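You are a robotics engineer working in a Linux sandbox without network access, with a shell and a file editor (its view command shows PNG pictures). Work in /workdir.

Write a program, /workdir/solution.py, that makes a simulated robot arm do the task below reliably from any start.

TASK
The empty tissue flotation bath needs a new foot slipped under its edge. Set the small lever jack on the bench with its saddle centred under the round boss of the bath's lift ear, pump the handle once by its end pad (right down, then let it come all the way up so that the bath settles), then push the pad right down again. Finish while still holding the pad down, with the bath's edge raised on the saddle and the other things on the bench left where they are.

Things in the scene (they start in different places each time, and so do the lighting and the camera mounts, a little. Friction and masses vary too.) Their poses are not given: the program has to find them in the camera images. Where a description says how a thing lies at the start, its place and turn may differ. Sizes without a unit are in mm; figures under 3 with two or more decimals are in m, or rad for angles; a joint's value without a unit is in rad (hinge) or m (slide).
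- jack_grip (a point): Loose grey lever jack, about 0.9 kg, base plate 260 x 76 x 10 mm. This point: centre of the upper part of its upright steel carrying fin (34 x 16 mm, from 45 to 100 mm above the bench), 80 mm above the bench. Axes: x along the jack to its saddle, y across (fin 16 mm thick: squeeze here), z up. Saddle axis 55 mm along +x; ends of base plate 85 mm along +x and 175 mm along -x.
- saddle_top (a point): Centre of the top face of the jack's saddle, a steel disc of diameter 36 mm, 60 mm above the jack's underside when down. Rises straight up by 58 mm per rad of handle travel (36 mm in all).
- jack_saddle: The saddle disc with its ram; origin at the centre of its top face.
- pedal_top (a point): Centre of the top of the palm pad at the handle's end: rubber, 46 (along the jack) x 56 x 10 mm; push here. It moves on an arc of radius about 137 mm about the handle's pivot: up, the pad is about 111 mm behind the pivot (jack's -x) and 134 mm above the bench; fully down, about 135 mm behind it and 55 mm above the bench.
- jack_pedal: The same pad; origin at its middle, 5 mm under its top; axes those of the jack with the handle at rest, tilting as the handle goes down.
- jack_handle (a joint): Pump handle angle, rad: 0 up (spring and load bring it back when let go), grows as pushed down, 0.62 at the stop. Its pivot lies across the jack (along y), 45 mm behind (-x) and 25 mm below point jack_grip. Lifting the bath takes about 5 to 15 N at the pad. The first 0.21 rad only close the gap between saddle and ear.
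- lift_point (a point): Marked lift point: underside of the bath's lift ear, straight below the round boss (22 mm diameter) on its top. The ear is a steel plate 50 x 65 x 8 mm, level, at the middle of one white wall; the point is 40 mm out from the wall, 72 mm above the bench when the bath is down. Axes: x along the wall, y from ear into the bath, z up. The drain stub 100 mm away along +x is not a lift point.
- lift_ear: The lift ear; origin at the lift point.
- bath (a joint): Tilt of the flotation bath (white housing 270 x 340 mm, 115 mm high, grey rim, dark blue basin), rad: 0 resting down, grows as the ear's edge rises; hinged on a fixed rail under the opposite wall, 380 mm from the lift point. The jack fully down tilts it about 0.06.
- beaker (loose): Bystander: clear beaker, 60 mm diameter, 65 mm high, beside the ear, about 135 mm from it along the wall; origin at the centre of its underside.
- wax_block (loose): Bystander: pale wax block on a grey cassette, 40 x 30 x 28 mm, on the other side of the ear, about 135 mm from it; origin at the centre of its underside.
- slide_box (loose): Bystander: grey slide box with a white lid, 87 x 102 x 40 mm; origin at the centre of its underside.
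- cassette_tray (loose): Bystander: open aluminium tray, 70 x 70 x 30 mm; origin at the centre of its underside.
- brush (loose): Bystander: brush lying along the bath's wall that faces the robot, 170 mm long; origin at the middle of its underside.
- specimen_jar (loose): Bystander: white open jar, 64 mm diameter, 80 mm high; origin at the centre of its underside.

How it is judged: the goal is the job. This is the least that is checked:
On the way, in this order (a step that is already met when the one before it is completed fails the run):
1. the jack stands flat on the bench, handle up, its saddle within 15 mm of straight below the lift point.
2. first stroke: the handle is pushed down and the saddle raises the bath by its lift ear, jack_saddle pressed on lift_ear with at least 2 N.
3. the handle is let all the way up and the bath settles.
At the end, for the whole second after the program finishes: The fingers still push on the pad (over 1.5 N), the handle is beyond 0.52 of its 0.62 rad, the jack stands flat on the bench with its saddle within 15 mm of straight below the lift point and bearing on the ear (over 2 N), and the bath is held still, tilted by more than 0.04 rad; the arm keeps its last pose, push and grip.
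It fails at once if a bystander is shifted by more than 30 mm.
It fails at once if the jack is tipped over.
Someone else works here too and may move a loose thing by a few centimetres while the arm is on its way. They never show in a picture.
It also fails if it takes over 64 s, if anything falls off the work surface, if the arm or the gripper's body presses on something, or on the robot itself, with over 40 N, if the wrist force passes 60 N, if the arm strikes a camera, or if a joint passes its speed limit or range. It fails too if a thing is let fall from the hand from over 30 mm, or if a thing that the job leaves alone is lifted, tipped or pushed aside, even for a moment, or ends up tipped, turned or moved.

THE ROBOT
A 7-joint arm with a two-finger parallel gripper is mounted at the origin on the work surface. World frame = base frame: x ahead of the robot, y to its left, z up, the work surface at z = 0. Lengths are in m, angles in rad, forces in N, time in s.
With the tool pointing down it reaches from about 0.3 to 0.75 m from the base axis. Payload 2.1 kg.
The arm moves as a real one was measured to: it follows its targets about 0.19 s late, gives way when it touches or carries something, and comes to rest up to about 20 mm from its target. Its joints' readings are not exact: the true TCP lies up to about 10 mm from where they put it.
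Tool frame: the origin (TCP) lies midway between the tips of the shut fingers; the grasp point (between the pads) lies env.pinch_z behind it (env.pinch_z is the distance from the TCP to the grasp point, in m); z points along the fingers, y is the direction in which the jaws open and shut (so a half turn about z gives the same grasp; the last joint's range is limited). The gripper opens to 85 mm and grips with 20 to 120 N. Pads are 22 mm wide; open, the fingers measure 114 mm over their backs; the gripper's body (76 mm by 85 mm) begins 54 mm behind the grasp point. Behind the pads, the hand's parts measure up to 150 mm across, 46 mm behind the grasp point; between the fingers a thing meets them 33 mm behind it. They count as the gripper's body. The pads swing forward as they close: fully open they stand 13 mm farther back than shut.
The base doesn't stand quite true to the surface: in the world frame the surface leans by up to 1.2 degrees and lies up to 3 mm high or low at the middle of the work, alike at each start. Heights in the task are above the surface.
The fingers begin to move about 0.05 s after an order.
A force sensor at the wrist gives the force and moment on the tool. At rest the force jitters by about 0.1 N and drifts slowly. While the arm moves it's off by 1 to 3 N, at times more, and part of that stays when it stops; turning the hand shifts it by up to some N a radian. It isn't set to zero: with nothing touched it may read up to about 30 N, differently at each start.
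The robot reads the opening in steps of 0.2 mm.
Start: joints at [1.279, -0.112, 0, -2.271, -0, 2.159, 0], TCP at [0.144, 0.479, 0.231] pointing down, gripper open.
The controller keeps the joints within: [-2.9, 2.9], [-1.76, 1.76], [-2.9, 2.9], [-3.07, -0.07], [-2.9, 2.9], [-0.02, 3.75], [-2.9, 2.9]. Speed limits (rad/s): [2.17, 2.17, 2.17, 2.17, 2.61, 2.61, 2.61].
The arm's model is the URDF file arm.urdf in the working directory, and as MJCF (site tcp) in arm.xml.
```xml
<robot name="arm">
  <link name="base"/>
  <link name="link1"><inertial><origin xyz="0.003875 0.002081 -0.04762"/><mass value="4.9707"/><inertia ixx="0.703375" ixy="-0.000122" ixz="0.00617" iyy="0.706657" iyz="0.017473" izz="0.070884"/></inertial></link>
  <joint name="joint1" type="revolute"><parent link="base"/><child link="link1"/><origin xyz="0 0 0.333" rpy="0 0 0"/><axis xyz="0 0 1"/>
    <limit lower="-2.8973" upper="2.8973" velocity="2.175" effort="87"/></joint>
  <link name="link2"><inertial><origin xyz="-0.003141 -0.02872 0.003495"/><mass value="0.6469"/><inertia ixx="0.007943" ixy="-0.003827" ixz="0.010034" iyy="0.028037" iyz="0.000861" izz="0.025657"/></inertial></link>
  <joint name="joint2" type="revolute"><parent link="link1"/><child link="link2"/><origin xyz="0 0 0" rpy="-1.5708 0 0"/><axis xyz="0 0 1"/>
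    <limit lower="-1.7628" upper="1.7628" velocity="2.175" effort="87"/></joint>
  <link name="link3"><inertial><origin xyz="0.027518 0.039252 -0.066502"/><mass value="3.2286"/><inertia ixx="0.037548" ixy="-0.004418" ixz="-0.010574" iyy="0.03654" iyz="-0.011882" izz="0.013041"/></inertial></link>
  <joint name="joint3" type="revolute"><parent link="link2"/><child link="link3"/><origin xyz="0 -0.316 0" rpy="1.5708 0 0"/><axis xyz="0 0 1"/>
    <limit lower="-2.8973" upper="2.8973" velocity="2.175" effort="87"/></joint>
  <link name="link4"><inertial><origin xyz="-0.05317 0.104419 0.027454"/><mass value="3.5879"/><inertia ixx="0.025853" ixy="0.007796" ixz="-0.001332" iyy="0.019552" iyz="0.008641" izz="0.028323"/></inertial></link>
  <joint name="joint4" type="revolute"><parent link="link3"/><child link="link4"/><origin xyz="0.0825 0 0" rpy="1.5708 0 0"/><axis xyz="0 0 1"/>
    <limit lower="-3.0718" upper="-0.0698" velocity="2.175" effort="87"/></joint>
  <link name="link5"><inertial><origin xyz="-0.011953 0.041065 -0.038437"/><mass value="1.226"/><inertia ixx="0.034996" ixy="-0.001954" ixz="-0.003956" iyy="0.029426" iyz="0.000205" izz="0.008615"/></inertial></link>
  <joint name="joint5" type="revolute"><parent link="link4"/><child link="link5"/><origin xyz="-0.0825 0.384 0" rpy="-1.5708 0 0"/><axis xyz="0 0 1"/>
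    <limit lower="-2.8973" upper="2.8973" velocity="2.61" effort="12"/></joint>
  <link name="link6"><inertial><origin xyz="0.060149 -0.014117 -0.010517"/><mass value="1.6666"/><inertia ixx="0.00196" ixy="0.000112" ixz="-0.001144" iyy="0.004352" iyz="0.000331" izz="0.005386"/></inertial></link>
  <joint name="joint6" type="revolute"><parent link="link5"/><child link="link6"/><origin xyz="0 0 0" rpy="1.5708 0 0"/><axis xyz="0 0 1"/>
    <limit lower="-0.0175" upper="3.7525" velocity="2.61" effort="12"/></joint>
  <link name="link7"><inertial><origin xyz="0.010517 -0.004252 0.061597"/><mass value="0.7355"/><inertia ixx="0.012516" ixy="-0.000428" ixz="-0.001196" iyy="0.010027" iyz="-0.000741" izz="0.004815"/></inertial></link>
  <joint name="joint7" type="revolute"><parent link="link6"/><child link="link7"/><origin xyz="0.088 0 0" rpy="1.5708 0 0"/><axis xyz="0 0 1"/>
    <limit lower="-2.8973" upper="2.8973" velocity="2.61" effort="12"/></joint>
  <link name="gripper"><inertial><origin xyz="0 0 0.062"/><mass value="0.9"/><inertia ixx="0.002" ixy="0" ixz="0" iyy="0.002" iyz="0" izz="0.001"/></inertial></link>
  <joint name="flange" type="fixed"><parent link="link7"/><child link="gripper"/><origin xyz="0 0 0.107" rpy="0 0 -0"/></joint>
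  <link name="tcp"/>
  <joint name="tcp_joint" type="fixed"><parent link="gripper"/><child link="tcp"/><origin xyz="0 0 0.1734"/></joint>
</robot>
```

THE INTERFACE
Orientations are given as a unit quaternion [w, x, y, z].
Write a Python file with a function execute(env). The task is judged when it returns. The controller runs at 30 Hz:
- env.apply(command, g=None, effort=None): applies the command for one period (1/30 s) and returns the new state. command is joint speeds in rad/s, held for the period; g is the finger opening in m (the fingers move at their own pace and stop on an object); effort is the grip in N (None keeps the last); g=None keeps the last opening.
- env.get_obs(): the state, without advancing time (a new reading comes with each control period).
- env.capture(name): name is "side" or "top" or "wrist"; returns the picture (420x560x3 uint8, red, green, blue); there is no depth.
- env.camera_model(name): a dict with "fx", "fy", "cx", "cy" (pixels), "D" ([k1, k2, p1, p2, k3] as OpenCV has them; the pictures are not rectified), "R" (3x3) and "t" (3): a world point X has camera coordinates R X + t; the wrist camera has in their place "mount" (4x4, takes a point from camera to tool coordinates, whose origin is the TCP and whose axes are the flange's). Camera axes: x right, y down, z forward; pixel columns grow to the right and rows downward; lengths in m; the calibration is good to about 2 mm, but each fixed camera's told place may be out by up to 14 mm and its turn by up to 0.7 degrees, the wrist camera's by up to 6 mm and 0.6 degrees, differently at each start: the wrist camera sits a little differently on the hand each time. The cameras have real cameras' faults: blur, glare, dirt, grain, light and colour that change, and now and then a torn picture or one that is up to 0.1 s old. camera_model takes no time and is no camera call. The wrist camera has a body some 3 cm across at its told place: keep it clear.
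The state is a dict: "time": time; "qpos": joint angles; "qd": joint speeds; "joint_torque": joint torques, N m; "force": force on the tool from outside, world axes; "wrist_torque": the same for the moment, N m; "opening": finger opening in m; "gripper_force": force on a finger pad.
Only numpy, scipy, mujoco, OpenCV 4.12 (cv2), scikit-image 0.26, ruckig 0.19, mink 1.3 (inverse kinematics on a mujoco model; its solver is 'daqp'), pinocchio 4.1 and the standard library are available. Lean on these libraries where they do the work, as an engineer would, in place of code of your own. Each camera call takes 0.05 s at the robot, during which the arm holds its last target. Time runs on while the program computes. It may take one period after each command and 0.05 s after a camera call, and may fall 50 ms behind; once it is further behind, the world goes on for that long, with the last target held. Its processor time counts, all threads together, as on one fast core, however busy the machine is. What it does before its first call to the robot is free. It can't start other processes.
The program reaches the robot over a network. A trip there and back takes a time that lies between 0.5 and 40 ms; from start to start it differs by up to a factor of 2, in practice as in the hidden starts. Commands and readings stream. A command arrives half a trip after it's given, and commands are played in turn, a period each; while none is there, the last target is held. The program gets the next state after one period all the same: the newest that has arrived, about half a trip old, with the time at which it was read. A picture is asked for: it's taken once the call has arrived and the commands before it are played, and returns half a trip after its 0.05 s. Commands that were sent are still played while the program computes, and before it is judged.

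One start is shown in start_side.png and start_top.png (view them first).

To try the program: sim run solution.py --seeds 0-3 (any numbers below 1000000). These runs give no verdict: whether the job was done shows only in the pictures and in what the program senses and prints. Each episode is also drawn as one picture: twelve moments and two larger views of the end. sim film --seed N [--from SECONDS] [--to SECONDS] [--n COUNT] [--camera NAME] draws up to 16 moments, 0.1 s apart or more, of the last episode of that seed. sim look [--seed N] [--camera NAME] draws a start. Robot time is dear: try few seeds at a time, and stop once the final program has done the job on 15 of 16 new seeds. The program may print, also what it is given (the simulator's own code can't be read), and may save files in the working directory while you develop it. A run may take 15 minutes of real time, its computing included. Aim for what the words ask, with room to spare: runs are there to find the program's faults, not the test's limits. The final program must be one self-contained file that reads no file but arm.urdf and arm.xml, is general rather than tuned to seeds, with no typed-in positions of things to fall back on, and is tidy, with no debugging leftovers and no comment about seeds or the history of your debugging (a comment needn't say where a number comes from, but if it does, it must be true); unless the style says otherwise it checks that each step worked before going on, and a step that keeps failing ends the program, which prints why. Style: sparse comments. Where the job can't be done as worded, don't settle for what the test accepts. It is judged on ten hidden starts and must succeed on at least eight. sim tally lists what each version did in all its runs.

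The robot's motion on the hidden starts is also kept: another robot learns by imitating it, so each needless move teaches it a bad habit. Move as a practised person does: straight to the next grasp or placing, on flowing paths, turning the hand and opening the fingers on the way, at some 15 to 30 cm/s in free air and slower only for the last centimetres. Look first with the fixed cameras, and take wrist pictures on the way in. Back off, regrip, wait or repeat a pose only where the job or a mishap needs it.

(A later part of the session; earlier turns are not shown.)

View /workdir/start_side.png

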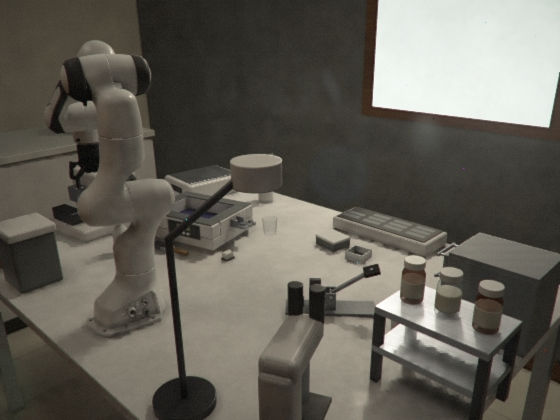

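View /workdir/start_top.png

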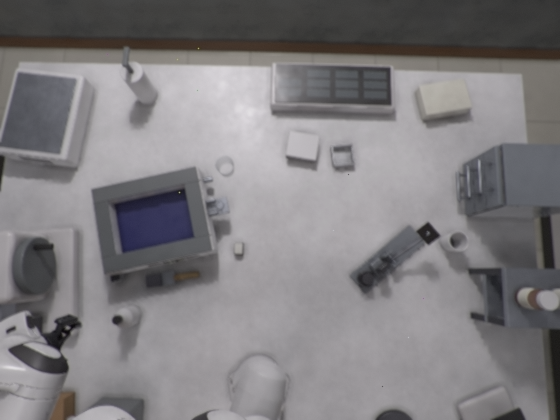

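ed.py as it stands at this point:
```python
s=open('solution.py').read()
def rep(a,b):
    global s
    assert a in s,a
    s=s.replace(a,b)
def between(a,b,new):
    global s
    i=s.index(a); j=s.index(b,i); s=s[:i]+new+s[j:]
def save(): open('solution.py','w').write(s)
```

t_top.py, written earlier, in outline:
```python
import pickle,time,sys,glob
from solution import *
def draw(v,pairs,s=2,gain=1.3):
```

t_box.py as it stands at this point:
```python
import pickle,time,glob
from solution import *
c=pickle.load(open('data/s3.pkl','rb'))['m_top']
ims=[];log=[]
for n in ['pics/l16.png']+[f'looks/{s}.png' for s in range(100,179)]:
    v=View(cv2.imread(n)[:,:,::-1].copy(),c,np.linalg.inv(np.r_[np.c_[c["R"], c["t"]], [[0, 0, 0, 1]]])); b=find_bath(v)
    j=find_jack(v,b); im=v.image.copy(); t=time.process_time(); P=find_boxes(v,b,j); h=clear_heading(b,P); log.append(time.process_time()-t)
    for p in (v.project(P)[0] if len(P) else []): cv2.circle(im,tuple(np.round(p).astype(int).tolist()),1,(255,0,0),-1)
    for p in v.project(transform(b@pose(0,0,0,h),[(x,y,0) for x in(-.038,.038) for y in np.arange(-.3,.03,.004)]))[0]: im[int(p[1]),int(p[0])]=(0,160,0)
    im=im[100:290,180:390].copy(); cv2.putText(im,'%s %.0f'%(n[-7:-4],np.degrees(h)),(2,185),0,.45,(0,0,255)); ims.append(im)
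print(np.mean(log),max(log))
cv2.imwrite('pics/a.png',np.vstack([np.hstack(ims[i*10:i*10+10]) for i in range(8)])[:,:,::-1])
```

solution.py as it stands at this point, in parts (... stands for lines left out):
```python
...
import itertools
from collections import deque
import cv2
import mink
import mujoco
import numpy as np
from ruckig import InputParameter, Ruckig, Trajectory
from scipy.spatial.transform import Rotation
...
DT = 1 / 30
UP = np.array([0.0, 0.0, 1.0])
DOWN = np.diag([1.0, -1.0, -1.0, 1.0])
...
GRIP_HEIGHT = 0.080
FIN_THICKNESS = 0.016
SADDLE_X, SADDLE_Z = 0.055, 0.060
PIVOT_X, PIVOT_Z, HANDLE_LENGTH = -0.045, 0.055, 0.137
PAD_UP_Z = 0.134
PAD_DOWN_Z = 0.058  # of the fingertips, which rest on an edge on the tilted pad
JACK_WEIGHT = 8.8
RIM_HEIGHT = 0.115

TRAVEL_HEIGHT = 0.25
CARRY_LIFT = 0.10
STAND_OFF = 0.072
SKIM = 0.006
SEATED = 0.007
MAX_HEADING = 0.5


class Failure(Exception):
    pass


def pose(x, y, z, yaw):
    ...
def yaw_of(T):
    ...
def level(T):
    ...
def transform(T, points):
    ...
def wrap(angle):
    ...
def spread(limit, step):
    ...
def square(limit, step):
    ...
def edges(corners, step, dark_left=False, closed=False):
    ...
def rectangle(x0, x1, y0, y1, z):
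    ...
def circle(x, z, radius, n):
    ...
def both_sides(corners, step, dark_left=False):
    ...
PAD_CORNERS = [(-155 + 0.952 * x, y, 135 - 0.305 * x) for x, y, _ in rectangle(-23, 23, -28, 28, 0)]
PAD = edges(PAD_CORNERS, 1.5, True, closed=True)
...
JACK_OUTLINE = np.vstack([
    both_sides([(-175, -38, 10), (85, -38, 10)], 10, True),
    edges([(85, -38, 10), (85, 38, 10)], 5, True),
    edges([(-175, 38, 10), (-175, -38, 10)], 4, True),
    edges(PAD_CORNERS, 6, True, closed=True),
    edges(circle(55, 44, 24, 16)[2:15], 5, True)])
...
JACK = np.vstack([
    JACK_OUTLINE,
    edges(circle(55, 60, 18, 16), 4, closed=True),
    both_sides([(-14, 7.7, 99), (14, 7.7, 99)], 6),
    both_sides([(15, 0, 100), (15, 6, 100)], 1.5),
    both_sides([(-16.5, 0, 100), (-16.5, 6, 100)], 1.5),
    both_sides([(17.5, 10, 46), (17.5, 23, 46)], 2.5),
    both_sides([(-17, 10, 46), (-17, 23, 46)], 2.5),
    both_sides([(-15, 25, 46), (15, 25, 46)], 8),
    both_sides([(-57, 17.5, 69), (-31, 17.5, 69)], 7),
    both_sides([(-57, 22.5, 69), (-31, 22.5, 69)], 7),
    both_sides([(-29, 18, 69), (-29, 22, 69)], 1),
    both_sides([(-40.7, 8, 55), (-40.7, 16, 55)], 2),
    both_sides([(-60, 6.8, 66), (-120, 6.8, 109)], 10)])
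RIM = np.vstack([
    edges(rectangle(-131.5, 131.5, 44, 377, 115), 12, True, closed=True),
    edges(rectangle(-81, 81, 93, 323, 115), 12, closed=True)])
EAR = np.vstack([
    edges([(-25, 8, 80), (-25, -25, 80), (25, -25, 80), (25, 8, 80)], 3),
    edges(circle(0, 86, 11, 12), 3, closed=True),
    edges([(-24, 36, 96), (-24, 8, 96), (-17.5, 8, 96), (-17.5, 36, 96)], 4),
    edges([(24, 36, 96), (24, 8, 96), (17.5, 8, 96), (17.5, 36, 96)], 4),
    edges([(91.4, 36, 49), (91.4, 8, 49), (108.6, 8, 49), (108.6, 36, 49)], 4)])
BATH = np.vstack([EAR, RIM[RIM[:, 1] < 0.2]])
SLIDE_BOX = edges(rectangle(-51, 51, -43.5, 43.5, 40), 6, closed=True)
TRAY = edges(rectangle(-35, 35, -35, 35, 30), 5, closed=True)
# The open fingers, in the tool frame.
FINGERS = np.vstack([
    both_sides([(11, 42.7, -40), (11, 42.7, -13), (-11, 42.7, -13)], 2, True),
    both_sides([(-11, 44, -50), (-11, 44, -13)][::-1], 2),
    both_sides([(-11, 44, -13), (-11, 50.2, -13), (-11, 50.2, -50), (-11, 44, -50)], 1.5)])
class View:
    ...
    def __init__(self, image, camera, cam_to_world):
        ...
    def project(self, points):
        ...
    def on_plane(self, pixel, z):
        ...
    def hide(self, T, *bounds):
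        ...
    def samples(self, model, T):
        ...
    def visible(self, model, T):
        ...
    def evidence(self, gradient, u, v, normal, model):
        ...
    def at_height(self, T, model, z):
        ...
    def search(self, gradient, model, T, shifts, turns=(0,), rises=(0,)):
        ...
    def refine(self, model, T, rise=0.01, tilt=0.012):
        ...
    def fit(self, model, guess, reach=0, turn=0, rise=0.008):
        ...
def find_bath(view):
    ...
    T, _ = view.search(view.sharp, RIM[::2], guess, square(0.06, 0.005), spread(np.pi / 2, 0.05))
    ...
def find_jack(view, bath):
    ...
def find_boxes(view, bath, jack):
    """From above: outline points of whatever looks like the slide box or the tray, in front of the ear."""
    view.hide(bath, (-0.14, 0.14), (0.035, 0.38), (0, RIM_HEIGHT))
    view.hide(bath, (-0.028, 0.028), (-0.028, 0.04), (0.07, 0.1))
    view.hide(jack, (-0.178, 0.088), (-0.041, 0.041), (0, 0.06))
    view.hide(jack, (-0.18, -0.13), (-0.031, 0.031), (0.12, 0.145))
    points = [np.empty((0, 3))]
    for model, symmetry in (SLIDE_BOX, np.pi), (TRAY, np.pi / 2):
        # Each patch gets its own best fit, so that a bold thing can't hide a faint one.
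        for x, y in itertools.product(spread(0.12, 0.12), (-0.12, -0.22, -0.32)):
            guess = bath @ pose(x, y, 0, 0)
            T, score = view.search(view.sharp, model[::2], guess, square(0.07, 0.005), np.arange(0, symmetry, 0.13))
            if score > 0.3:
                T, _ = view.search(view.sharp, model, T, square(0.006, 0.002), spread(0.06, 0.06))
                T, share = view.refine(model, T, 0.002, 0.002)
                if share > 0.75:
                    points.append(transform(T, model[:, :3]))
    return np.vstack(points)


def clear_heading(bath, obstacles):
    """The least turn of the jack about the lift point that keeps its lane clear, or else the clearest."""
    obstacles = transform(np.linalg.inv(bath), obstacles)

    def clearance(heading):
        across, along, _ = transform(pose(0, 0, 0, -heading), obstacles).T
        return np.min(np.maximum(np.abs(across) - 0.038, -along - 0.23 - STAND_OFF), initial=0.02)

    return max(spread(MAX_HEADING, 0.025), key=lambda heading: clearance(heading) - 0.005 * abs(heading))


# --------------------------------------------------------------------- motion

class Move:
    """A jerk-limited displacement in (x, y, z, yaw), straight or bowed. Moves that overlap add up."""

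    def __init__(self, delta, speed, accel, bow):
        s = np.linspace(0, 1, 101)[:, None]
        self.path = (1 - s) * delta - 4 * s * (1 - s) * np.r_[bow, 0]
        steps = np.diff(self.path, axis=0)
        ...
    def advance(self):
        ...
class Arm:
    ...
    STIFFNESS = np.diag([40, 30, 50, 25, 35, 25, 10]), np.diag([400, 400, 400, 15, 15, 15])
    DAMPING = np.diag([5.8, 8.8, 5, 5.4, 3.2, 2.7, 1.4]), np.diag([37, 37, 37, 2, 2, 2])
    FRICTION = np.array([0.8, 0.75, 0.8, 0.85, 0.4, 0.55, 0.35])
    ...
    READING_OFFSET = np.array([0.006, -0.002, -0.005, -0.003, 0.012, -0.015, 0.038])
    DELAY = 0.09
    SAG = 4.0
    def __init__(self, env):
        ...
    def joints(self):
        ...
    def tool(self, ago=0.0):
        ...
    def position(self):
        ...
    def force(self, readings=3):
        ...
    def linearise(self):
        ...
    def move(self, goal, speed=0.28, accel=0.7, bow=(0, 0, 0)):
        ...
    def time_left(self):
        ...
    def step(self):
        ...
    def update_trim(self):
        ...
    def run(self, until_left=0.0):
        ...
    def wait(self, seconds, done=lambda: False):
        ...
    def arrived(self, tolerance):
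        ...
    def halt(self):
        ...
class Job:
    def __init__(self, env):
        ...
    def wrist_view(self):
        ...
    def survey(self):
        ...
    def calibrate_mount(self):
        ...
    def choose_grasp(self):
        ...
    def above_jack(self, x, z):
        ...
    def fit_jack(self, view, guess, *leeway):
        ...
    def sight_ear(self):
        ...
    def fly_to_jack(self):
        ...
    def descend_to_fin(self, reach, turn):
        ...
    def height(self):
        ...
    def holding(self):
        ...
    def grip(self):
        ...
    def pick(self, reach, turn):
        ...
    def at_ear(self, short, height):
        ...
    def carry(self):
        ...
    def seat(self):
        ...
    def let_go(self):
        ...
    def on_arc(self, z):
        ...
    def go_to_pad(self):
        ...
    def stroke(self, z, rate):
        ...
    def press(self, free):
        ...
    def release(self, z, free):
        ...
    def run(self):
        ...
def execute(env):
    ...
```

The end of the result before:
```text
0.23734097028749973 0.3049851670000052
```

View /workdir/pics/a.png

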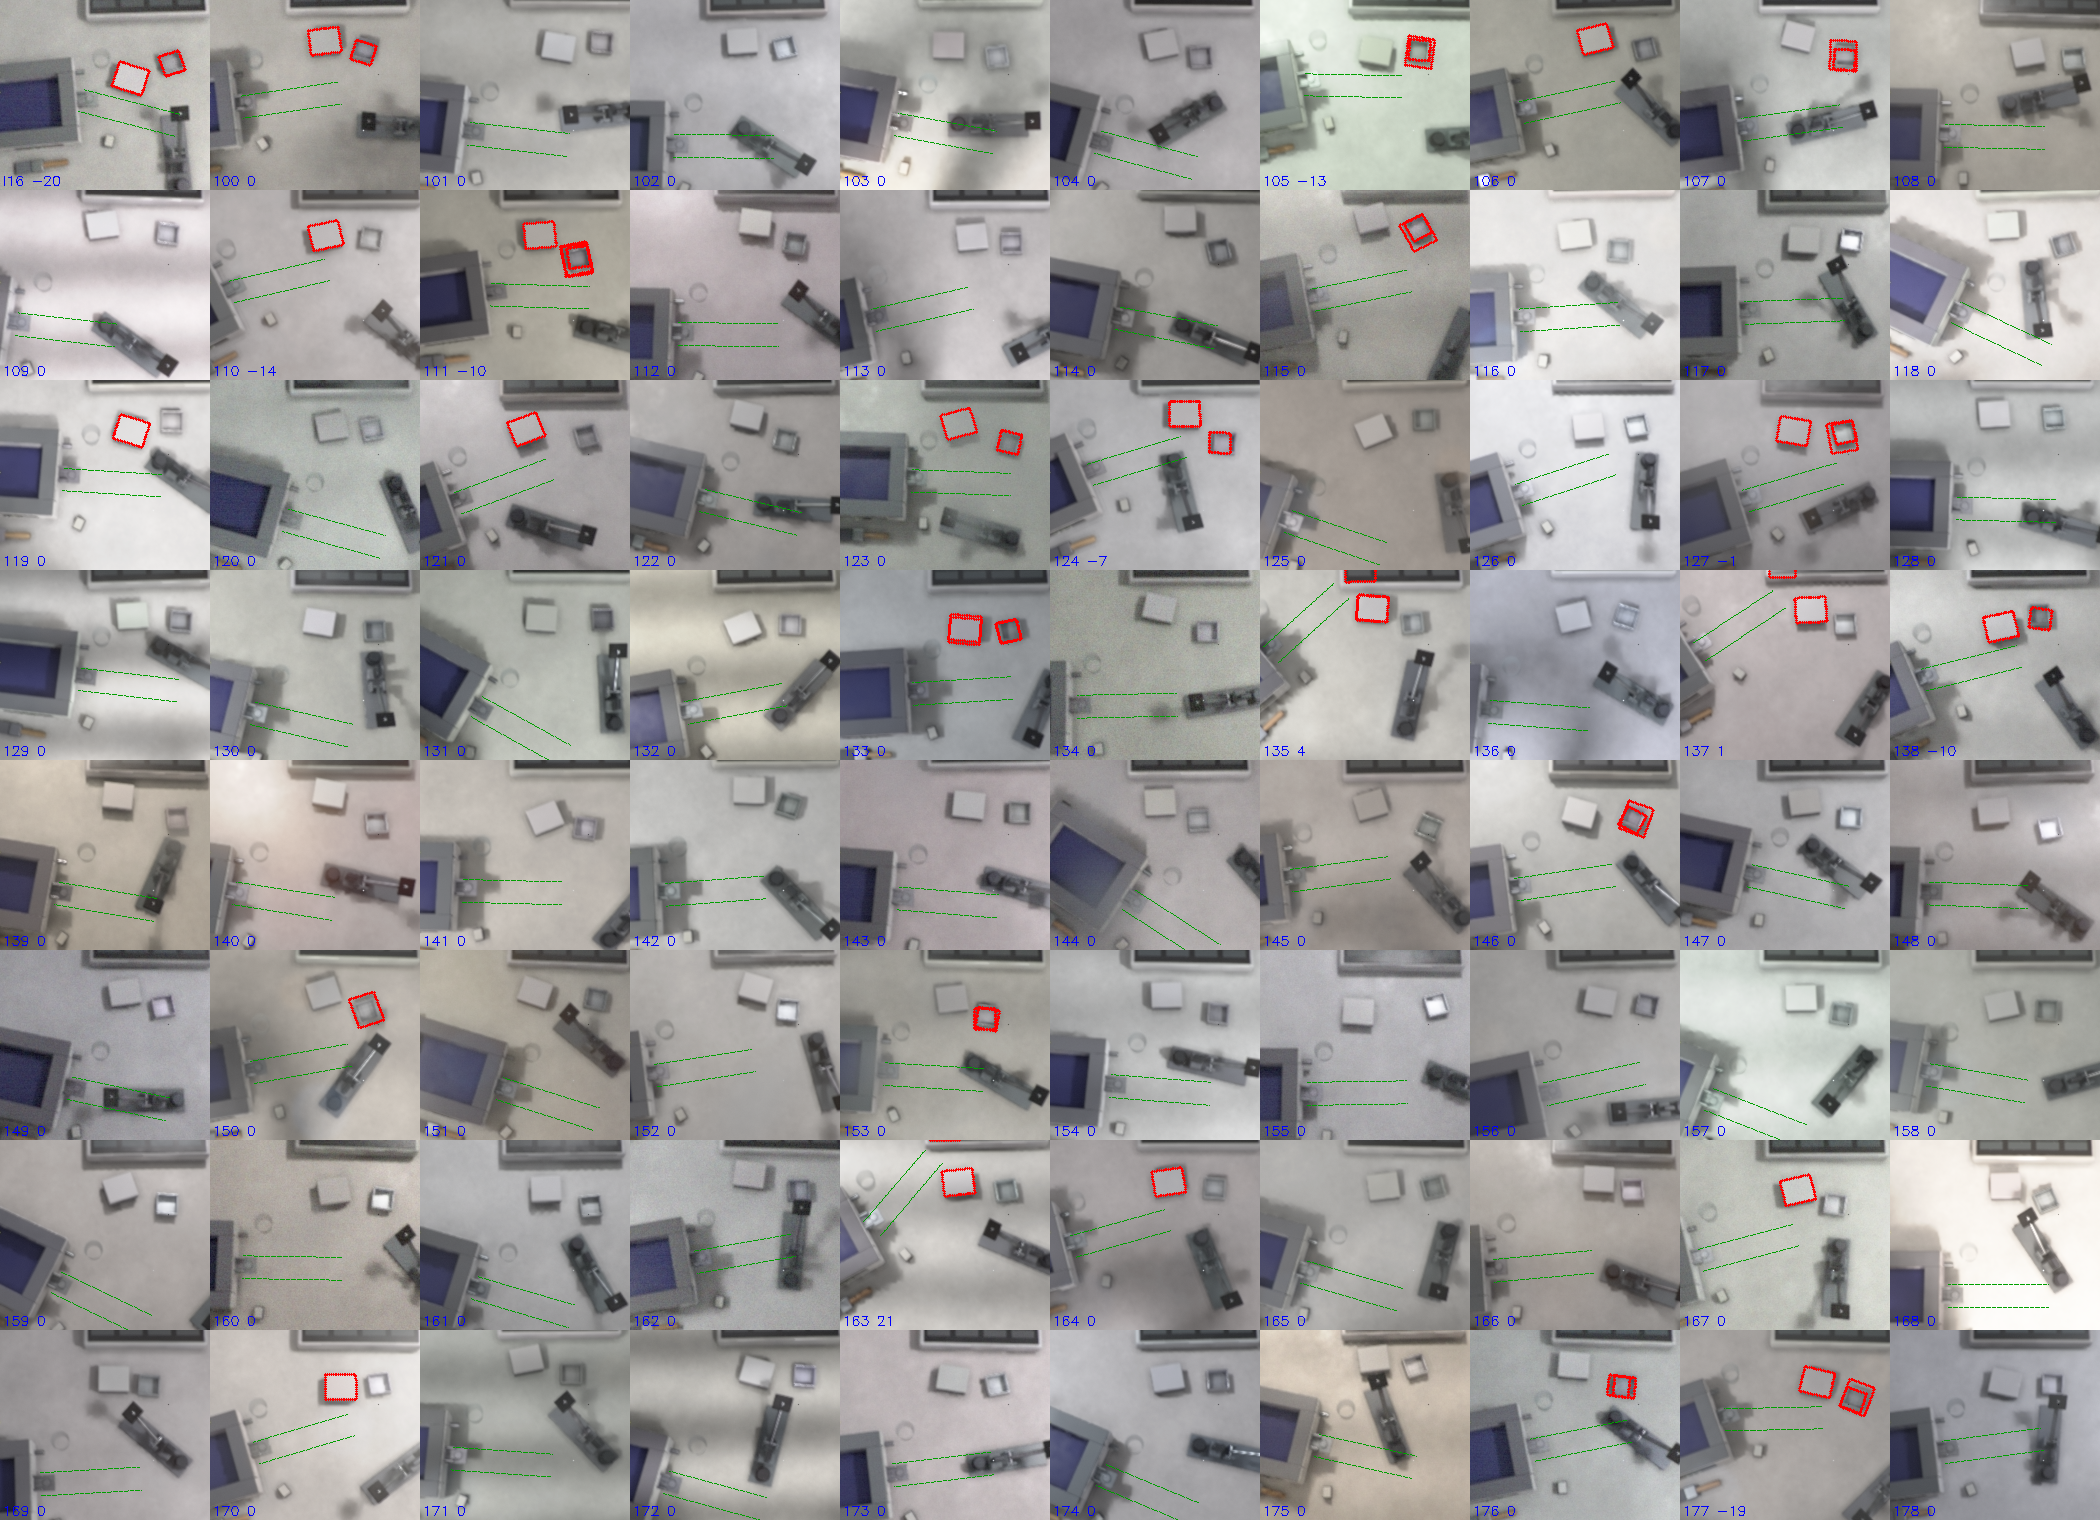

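```bash
cd /workdir; python - <<'E'
from ed import *
rep("score > 0.3:","score > 0.22:"); rep("share > 0.75:","share > 0.66:")
between("def clear_heading","\n\n# --------------------------------------------------------------------- motion",'''def best_heading(bath, obstacles):
    """The least turn of the jack about the lift point that keeps its lane clear and its pad within reach."""
    obstacles = transform(np.linalg.inv(bath), obstacles)

    def room(heading):
        turn = pose(0, 0, 0, heading)
        across, along, _ = transform(turn.T, obstacles).T
        gaps = np.maximum(np.abs(across) - 0.038, -along - 0.23 - STAND_OFF)
        pad = transform(bath @ turn, [0, PIVOT_X - HANDLE_LENGTH - SADDLE_X, 0])
        return min(np.min(gaps, initial=0.02), REACH - np.linalg.norm(pad[:2]))

    return max(spread(MAX_HEADING, 0.025), key=lambda heading: room(heading) - 0.005 * abs(heading))
''')
rep("MAX_HEADING = 0.5","MAX_HEADING = 0.5\nREACH = 0.785")
save()
E
cat > t_box.py <<'E'
import pickle,time,glob
from solution import *
c=pickle.load(open('data/s3.pkl','rb'))['m_top']
ims=[];log=[]
for n in ['pics/l16.png']+[f'looks/{s}.png' for s in range(100,180)]:
    v=View(cv2.imread(n)[:,:,::-1].copy(),c,np.linalg.inv(np.r_[np.c_[c["R"], c["t"]], [[0, 0, 0, 1]]])); b=find_bath(v)
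    j=find_jack(v,b); im=v.image.copy(); t=time.process_time(); P=find_boxes(v,b,j); h=best_heading(b,P); log.append(time.process_time()-t)
    r=[np.linalg.norm(transform(b@pose(0,0,0,a),[0,-.237,0])[:2]) for a in (0,h)]
    if h==0 and r[0]<.72: continue
    Q=transform(np.linalg.inv(b@pose(0,0,0,h)),P); print(n,'%.0f deg r %.3f %.3f gap %.0f'%(np.degrees(h),*r,1e3*np.min(np.maximum(abs(Q[:,0])-.038,-Q[:,1]-.302),initial=.1)),'ear',b[:2,3].round(2),'%.0f'%np.degrees(yaw_of(b)))
    for p in (v.project(P)[0] if len(P) else []): cv2.circle(im,tuple(np.round(p).astype(int).tolist()),1,(255,0,0),-1)
    for p in v.project(transform(b@pose(0,0,0,h),[(x,y,0) for x in(-.038,.038) for y in np.arange(-.3,.03,.004)]))[0]: im[int(p[1]),int(p[0])]=(0,160,0)
    im=im[80:290,150:400].copy(); cv2.putText(im,'%s %.0f'%(n[-7:-4],np.degrees(h)),(2,205),0,.45,(0,0,255)); ims.append(im)
print(np.mean(log),max(log))
while len(ims)%6: ims.append(ims[0]*0)
cv2.imwrite('pics/a.png',np.vstack([np.hstack(ims[i:i+6]) for i in range(0,len(ims),6)])[:,:,::-1])
E
export OMP_NUM_THREADS=1 OPENBLAS_NUM_THREADS=1; python t_box.py
```

View /workdir/pics/a.png

```text
pics/l16.png -20 deg r 0.644 0.567 gap 23 ear [ 0.56 -0.02] 7
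looks/105.png -13 deg r 0.685 0.635 gap 26 ear [0.62 0.1 ] 13
looks/110.png -14 deg r 0.682 0.628 gap 23 ear [0.57 0.18] 29
looks/111.png -10 deg r 0.633 0.595 gap 24 ear [0.55 0.01] 10
looks/124.png -7 deg r 0.703 0.677 gap 21 ear [0.59 0.12] 25
looks/127.png -1 deg r 0.616 0.612 gap 24 ear [0.51 0.03] 19
looks/132.png 13 deg r 0.511 0.554 gap 21 ear [0.43 0.06] 12
looks/134.png 19 deg r 0.463 0.534 gap 21 ear [0.44 0.15] 3
looks/135.png -4 deg r 0.793 0.779 gap 2 ear [0.64 0.23] 41
looks/137.png -3 deg r 0.778 0.768 gap 14 ear [0.64 0.19] 34
looks/138.png -10 deg r 0.647 0.611 gap 23 ear [0.54 0.14] 25
looks/163.png -24 deg r 0.751 0.660 gap 22 ear [0.63 0.15] 31
looks/177.png -19 deg r 0.700 0.629 gap 22 ear [0.6 0.1] 21
0.24756127595061717 0.3135375709999977
```

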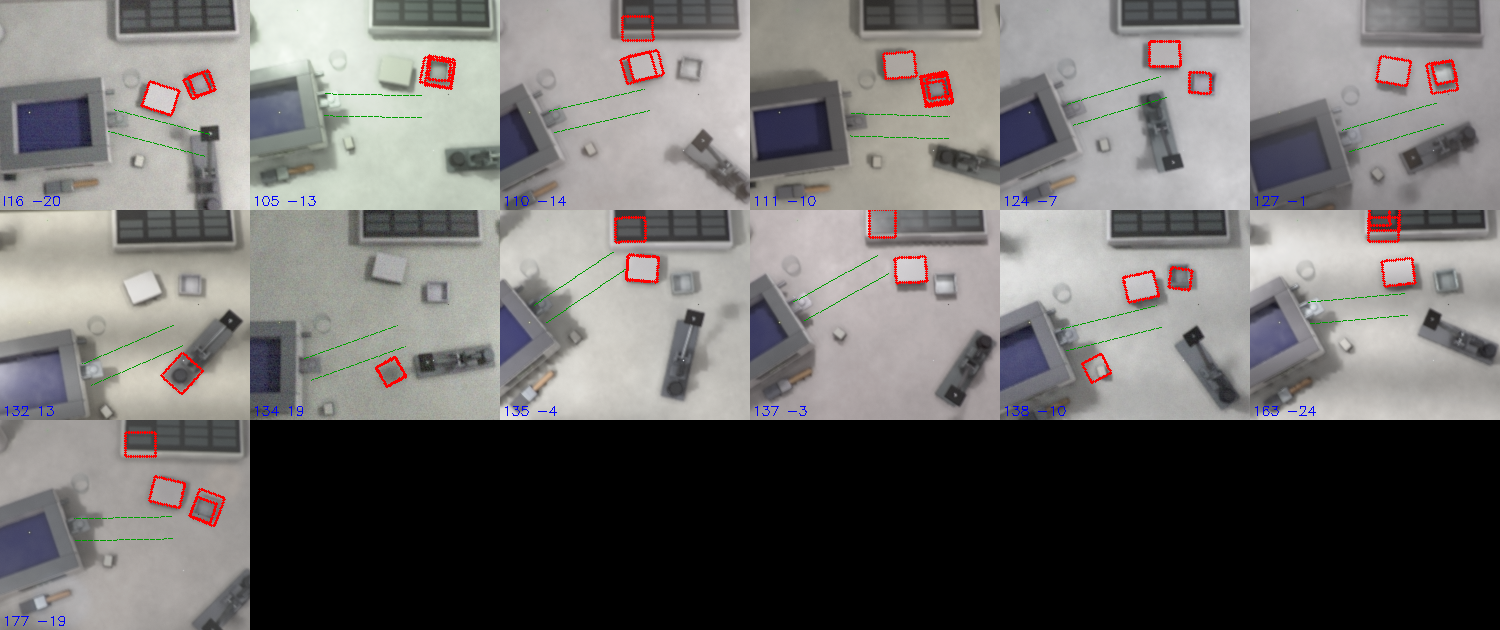

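```bash
cd /workdir; python - <<'E'
from ed import *
rep("SLIDE_BOX = edges(rectangle(-51, 51, -43.5, 43.5, 40), 6, closed=True)","SLIDE_BOX = edges(rectangle(-51, 51, -43.5, 43.5, 40)[::-1], 6, True, closed=True)")
rep("    for model, symmetry in (SLIDE_BOX, np.pi), (TRAY, np.pi / 2):","    # The box's white lid may show against the bench on two sides only.\n    for model, symmetry, enough in (SLIDE_BOX, np.pi, 0.48), (TRAY, np.pi / 2, 0.76):")
rep("share > 0.66:","share > enough:")
save()
E
export OMP_NUM_THREADS=1 OPENBLAS_NUM_THREADS=1; python t_box.py
cat > t_box2.py <<'E'
import pickle
from solution import *
c=pickle.load(open('data/s3.pkl','rb'))['m_top']; out=[]
# how often is the box found when the search is centred on it (any bath pose)
for s in range(100,180):
    v=View(cv2.imread(f'looks/{s}.png')[:,:,::-1].copy(),c,np.linalg.inv(np.r_[np.c_[c["R"], c["t"]], [[0, 0, 0, 1]]])); best=(0,0)
    for x,y in itertools.product((.73,.77),(-.08,-.16)):
        T,sc=v.search(v.sharp,SLIDE_BOX[::2],pose(x,y,0,0),square(.05,.005),np.arange(0,np.pi,.13)); T,_=v.search(v.sharp,SLIDE_BOX,T,square(.006,.002),spread(.06,.06)); T,sh=v.refine(SLIDE_BOX,T,.002,.002); best=max(best,(round(float(sh),2),round(float(sc),2),s))
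    out.append(best)
print(sorted(out)[:12])
E
python t_box2.py
```

View /workdir/pics/a.png

```text
pics/l16.png -20 deg r 0.644 0.567 gap 23 ear [ 0.56 -0.02] 7
looks/105.png -13 deg r 0.685 0.635 gap 24 ear [0.62 0.1 ] 13
looks/110.png -14 deg r 0.682 0.628 gap 26 ear [0.57 0.18] 29
looks/111.png -3 deg r 0.633 0.622 gap 25 ear [0.55 0.01] 10
looks/114.png -29 deg r 0.479 0.362 gap -14 ear [0.47 0.02] -10
looks/124.png -7 deg r 0.703 0.677 gap 21 ear [0.59 0.12] 25
looks/135.png -4 deg r 0.793 0.779 gap 3 ear [0.64 0.23] 41
looks/137.png -3 deg r 0.778 0.768 gap 15 ear [0.64 0.19] 34
looks/138.png -10 deg r 0.647 0.611 gap 23 ear [0.54 0.14] 25
looks/158.png 29 deg r 0.460 0.571 gap -17 ear [0.48 0.12] -8
looks/163.png -24 deg r 0.751 0.660 gap 22 ear [0.63 0.15] 31
looks/177.png -19 deg r 0.700 0.629 gap 22 ear [0.6 0.1] 21
0.24585109764197552 0.2946445000000004
[(0.55, 0.38, 105), (0.61, 0.39, 126), (0.65, 0.45, 147), (0.68, 0.46, 161), (0.79, 0.48, 120), (0.82, 0.43, 168), (0.84, 0.47, 173), (0.84, 0.48, 178), (0.85, 0.44, 160), (0.87, 0.32, 115), (0.87, 0.39, 123), (0.89, 0.5, 110)]
```

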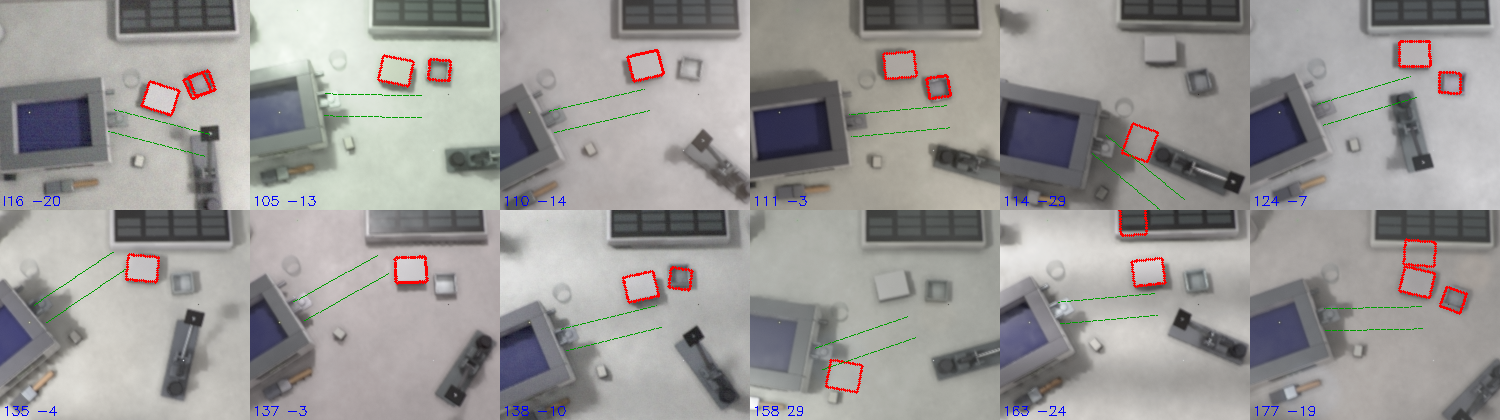

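```bash
cd /workdir; python - <<'E'
from ed import *
rep("score > 0.22:","score > 0.3:"); rep("np.pi, 0.48)","np.pi, 0.53)")
save()
E
for s in $(seq 180 259); do p=$(sim look --seed $s --camera top | sed 's/picture: //'); mv $p looks/$s.png; done
sed -i 's/range(100,180)/range(100,260)/' t_box.py; export OMP_NUM_THREADS=1 OPENBLAS_NUM_THREADS=1; python t_box.py
```

View /workdir/pics/a.png

```text
pics/l16.png -20 deg r 0.644 0.567 gap 23 ear [ 0.56 -0.02] 7
looks/105.png -13 deg r 0.685 0.635 gap 24 ear [0.62 0.1 ] 13
looks/110.png -14 deg r 0.682 0.628 gap 26 ear [0.57 0.18] 29
looks/111.png -3 deg r 0.633 0.622 gap 25 ear [0.55 0.01] 10
looks/124.png -7 deg r 0.703 0.677 gap 21 ear [0.59 0.12] 25
looks/135.png -4 deg r 0.793 0.779 gap 3 ear [0.64 0.23] 41
looks/137.png -3 deg r 0.778 0.768 gap 15 ear [0.64 0.19] 34
looks/138.png -10 deg r 0.647 0.611 gap 23 ear [0.54 0.14] 25
looks/163.png -24 deg r 0.751 0.660 gap 22 ear [0.63 0.15] 31
looks/177.png -19 deg r 0.700 0.629 gap 22 ear [0.6 0.1] 21
looks/183.png -3 deg r 0.635 0.624 gap 21 ear [0.6  0.09] 5
looks/189.png -14 deg r 0.777 0.725 gap 22 ear [0.66 0.12] 28
looks/197.png -1 deg r 0.654 0.649 gap 27 ear [0.59 0.14] 13
looks/206.png -6 deg r 0.664 0.641 gap 25 ear [0.59 0.17] 17
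looks/208.png -6 deg r 0.703 0.681 gap 21 ear [0.63 0.07] 12
looks/212.png -10 deg r 0.637 0.600 gap 27 ear [0.54 0.15] 25
looks/219.png -16 deg r 0.673 0.618 gap 23 ear [0.56 0.04] 23
looks/221.png -17 deg r 0.655 0.588 gap 20 ear [0.55 0.19] 26
looks/227.png -3 deg r 0.645 0.634 gap 23 ear [0.57 0.08] 14
looks/228.png -19 deg r 0.712 0.638 gap 23 ear [0.64 0.14] 17
looks/234.png -7 deg r 0.662 0.635 gap 23 ear [0.59 0.04] 10
looks/236.png 0 deg r 0.733 0.733 gap 24 ear [0.61 0.21] 31
Traceback (most recent call last):
  File "/workdir/t_box.py", line 7, in <module>
    j=find_jack(v,b); im=v.image.copy(); t=time.process_time(); P=find_boxes(v,b,j); h=best_heading(b,P); log.append(time.process_time()-t)
  File "/workdir/solution.py", line 281, in find_jack
    ground = np.array(ground)[np.linalg.norm(ground - transform(bath, RIM[:, :3].mean(0)), axis=1) > 0.28]
                                                      ~~~~~~~~~^^^^^^^^^^^^^^^^^^^^^^^^^^
  File "/workdir/solution.py", line 56, in transform
    return np.asarray(points) @ T[:3, :3].T + T[:3, 3]
                                ~^^^^^^^^
TypeError: 'NoneType' object is not subscriptable
```

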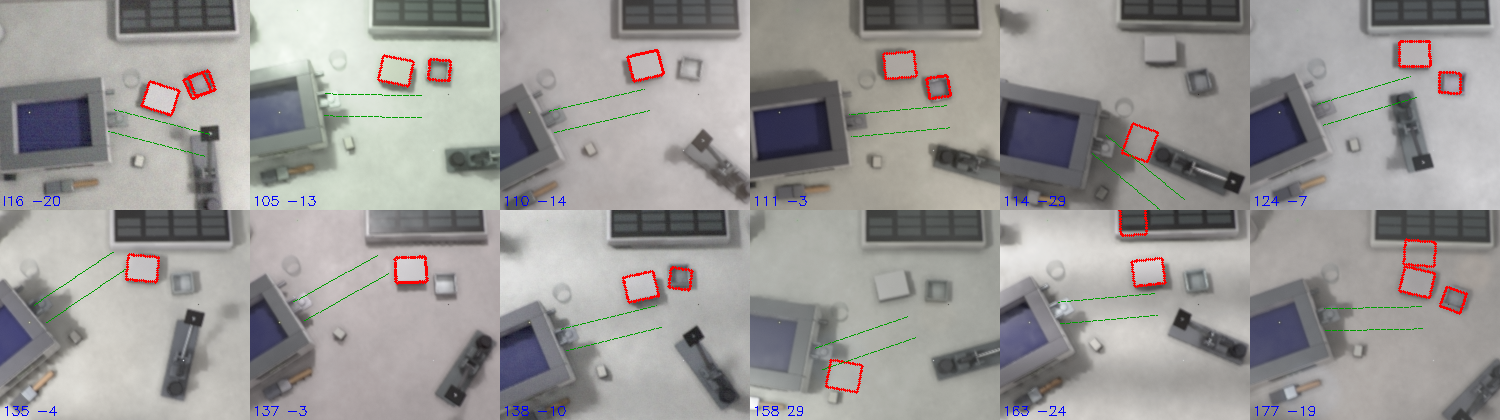

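```bash
cd /workdir; cat > t_b.py <<'E'
import pickle
from solution import *
from t_top import draw
c=pickle.load(open('data/s3.pkl','rb'))['m_top']; old=View.refine
def ref(s,*a,**k): s.last=old(s,*a,**k); return s.last
View.refine=ref; L=[]
for s in range(100,260):
    v=View(cv2.imread(f'looks/{s}.png')[:,:,::-1].copy(),c,np.linalg.inv(np.r_[np.c_[c["R"], c["t"]], [[0, 0, 0, 1]]])); b=find_bath(v); lb=v.last; j=find_jack(v,lb[0])
    L.append((round(float(lb[1]),2),round(float(v.last[1]),2),s,draw(v,[(RIM,lb[0]),(JACK_OUTLINE,v.last[0])],1,1.0)))
a=sorted(L,key=lambda l:l[0])[:3]; b=sorted(L,key=lambda l:l[1])[:3]; print([l[:3] for l in sorted(L,key=lambda l:l[0])[:8]],[l[:3] for l in sorted(L,key=lambda l:l[1])[:8]])
cv2.imwrite('pics/a.png',np.vstack([np.hstack([l[3] for l in x]) for x in (a,b)])[:,:,::-1])
E
export OMP_NUM_THREADS=1 OPENBLAS_NUM_THREADS=1; python t_b.py
```

View /workdir/pics/a.png

```text
[(0.2, 0.9, 258), (0.34, 0.91, 241), (0.67, 0.94, 125), (0.69, 0.88, 109), (0.69, 0.9, 212), (0.7, 0.83, 215), (0.7, 0.85, 220), (0.71, 0.88, 218)] [(0.9, 0.75, 143), (0.83, 0.76, 228), (0.76, 0.77, 116), (0.8, 0.78, 204), (0.89, 0.78, 230), (0.9, 0.79, 128), (0.73, 0.79, 192), (0.83, 0.8, 251)]
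```

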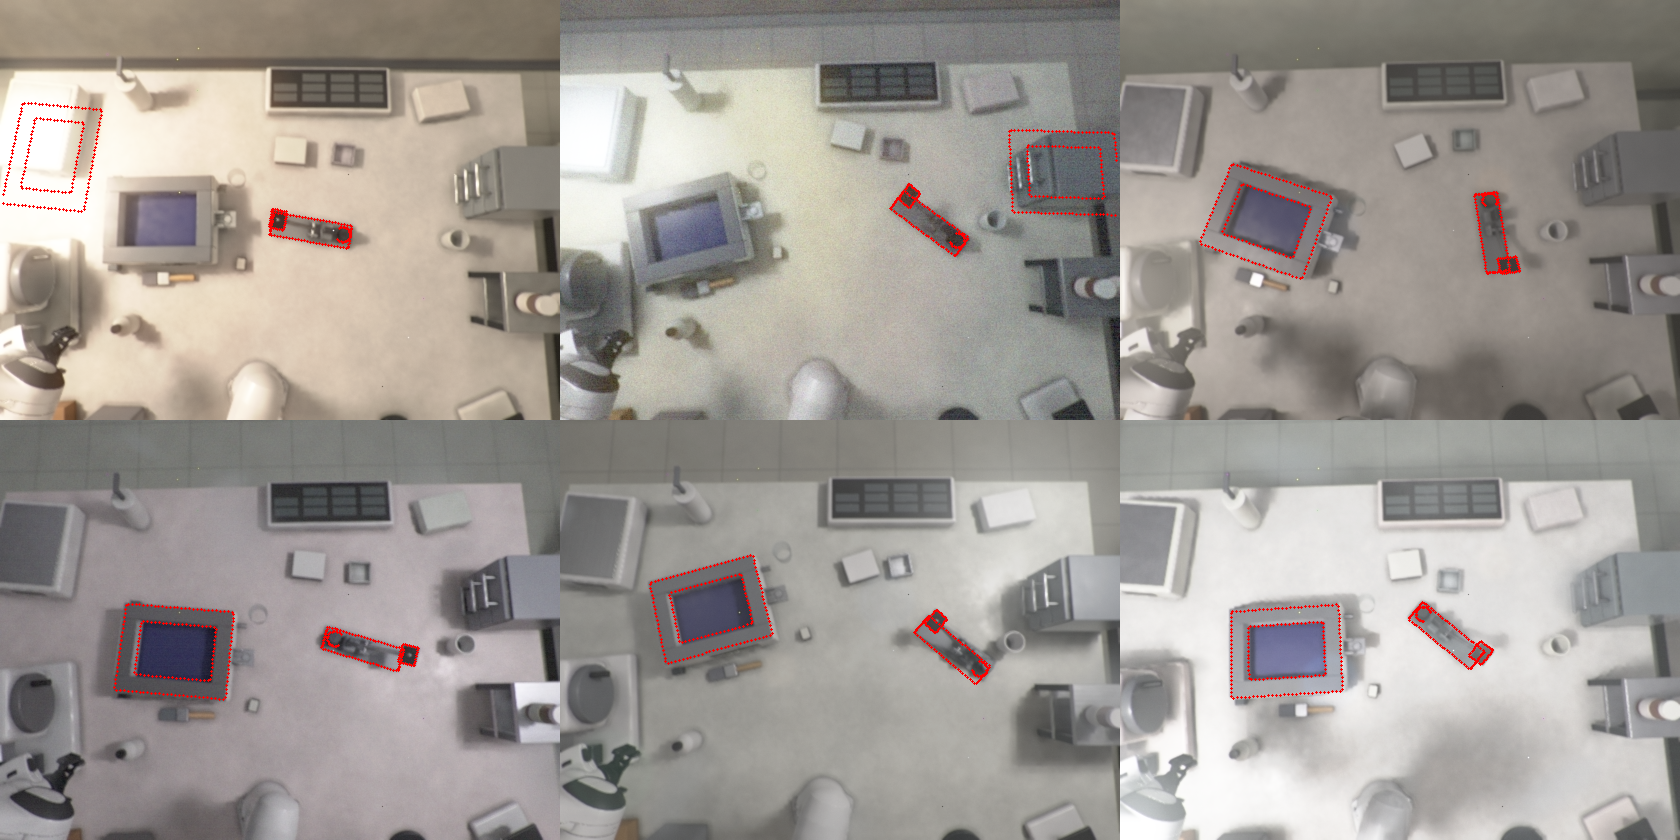

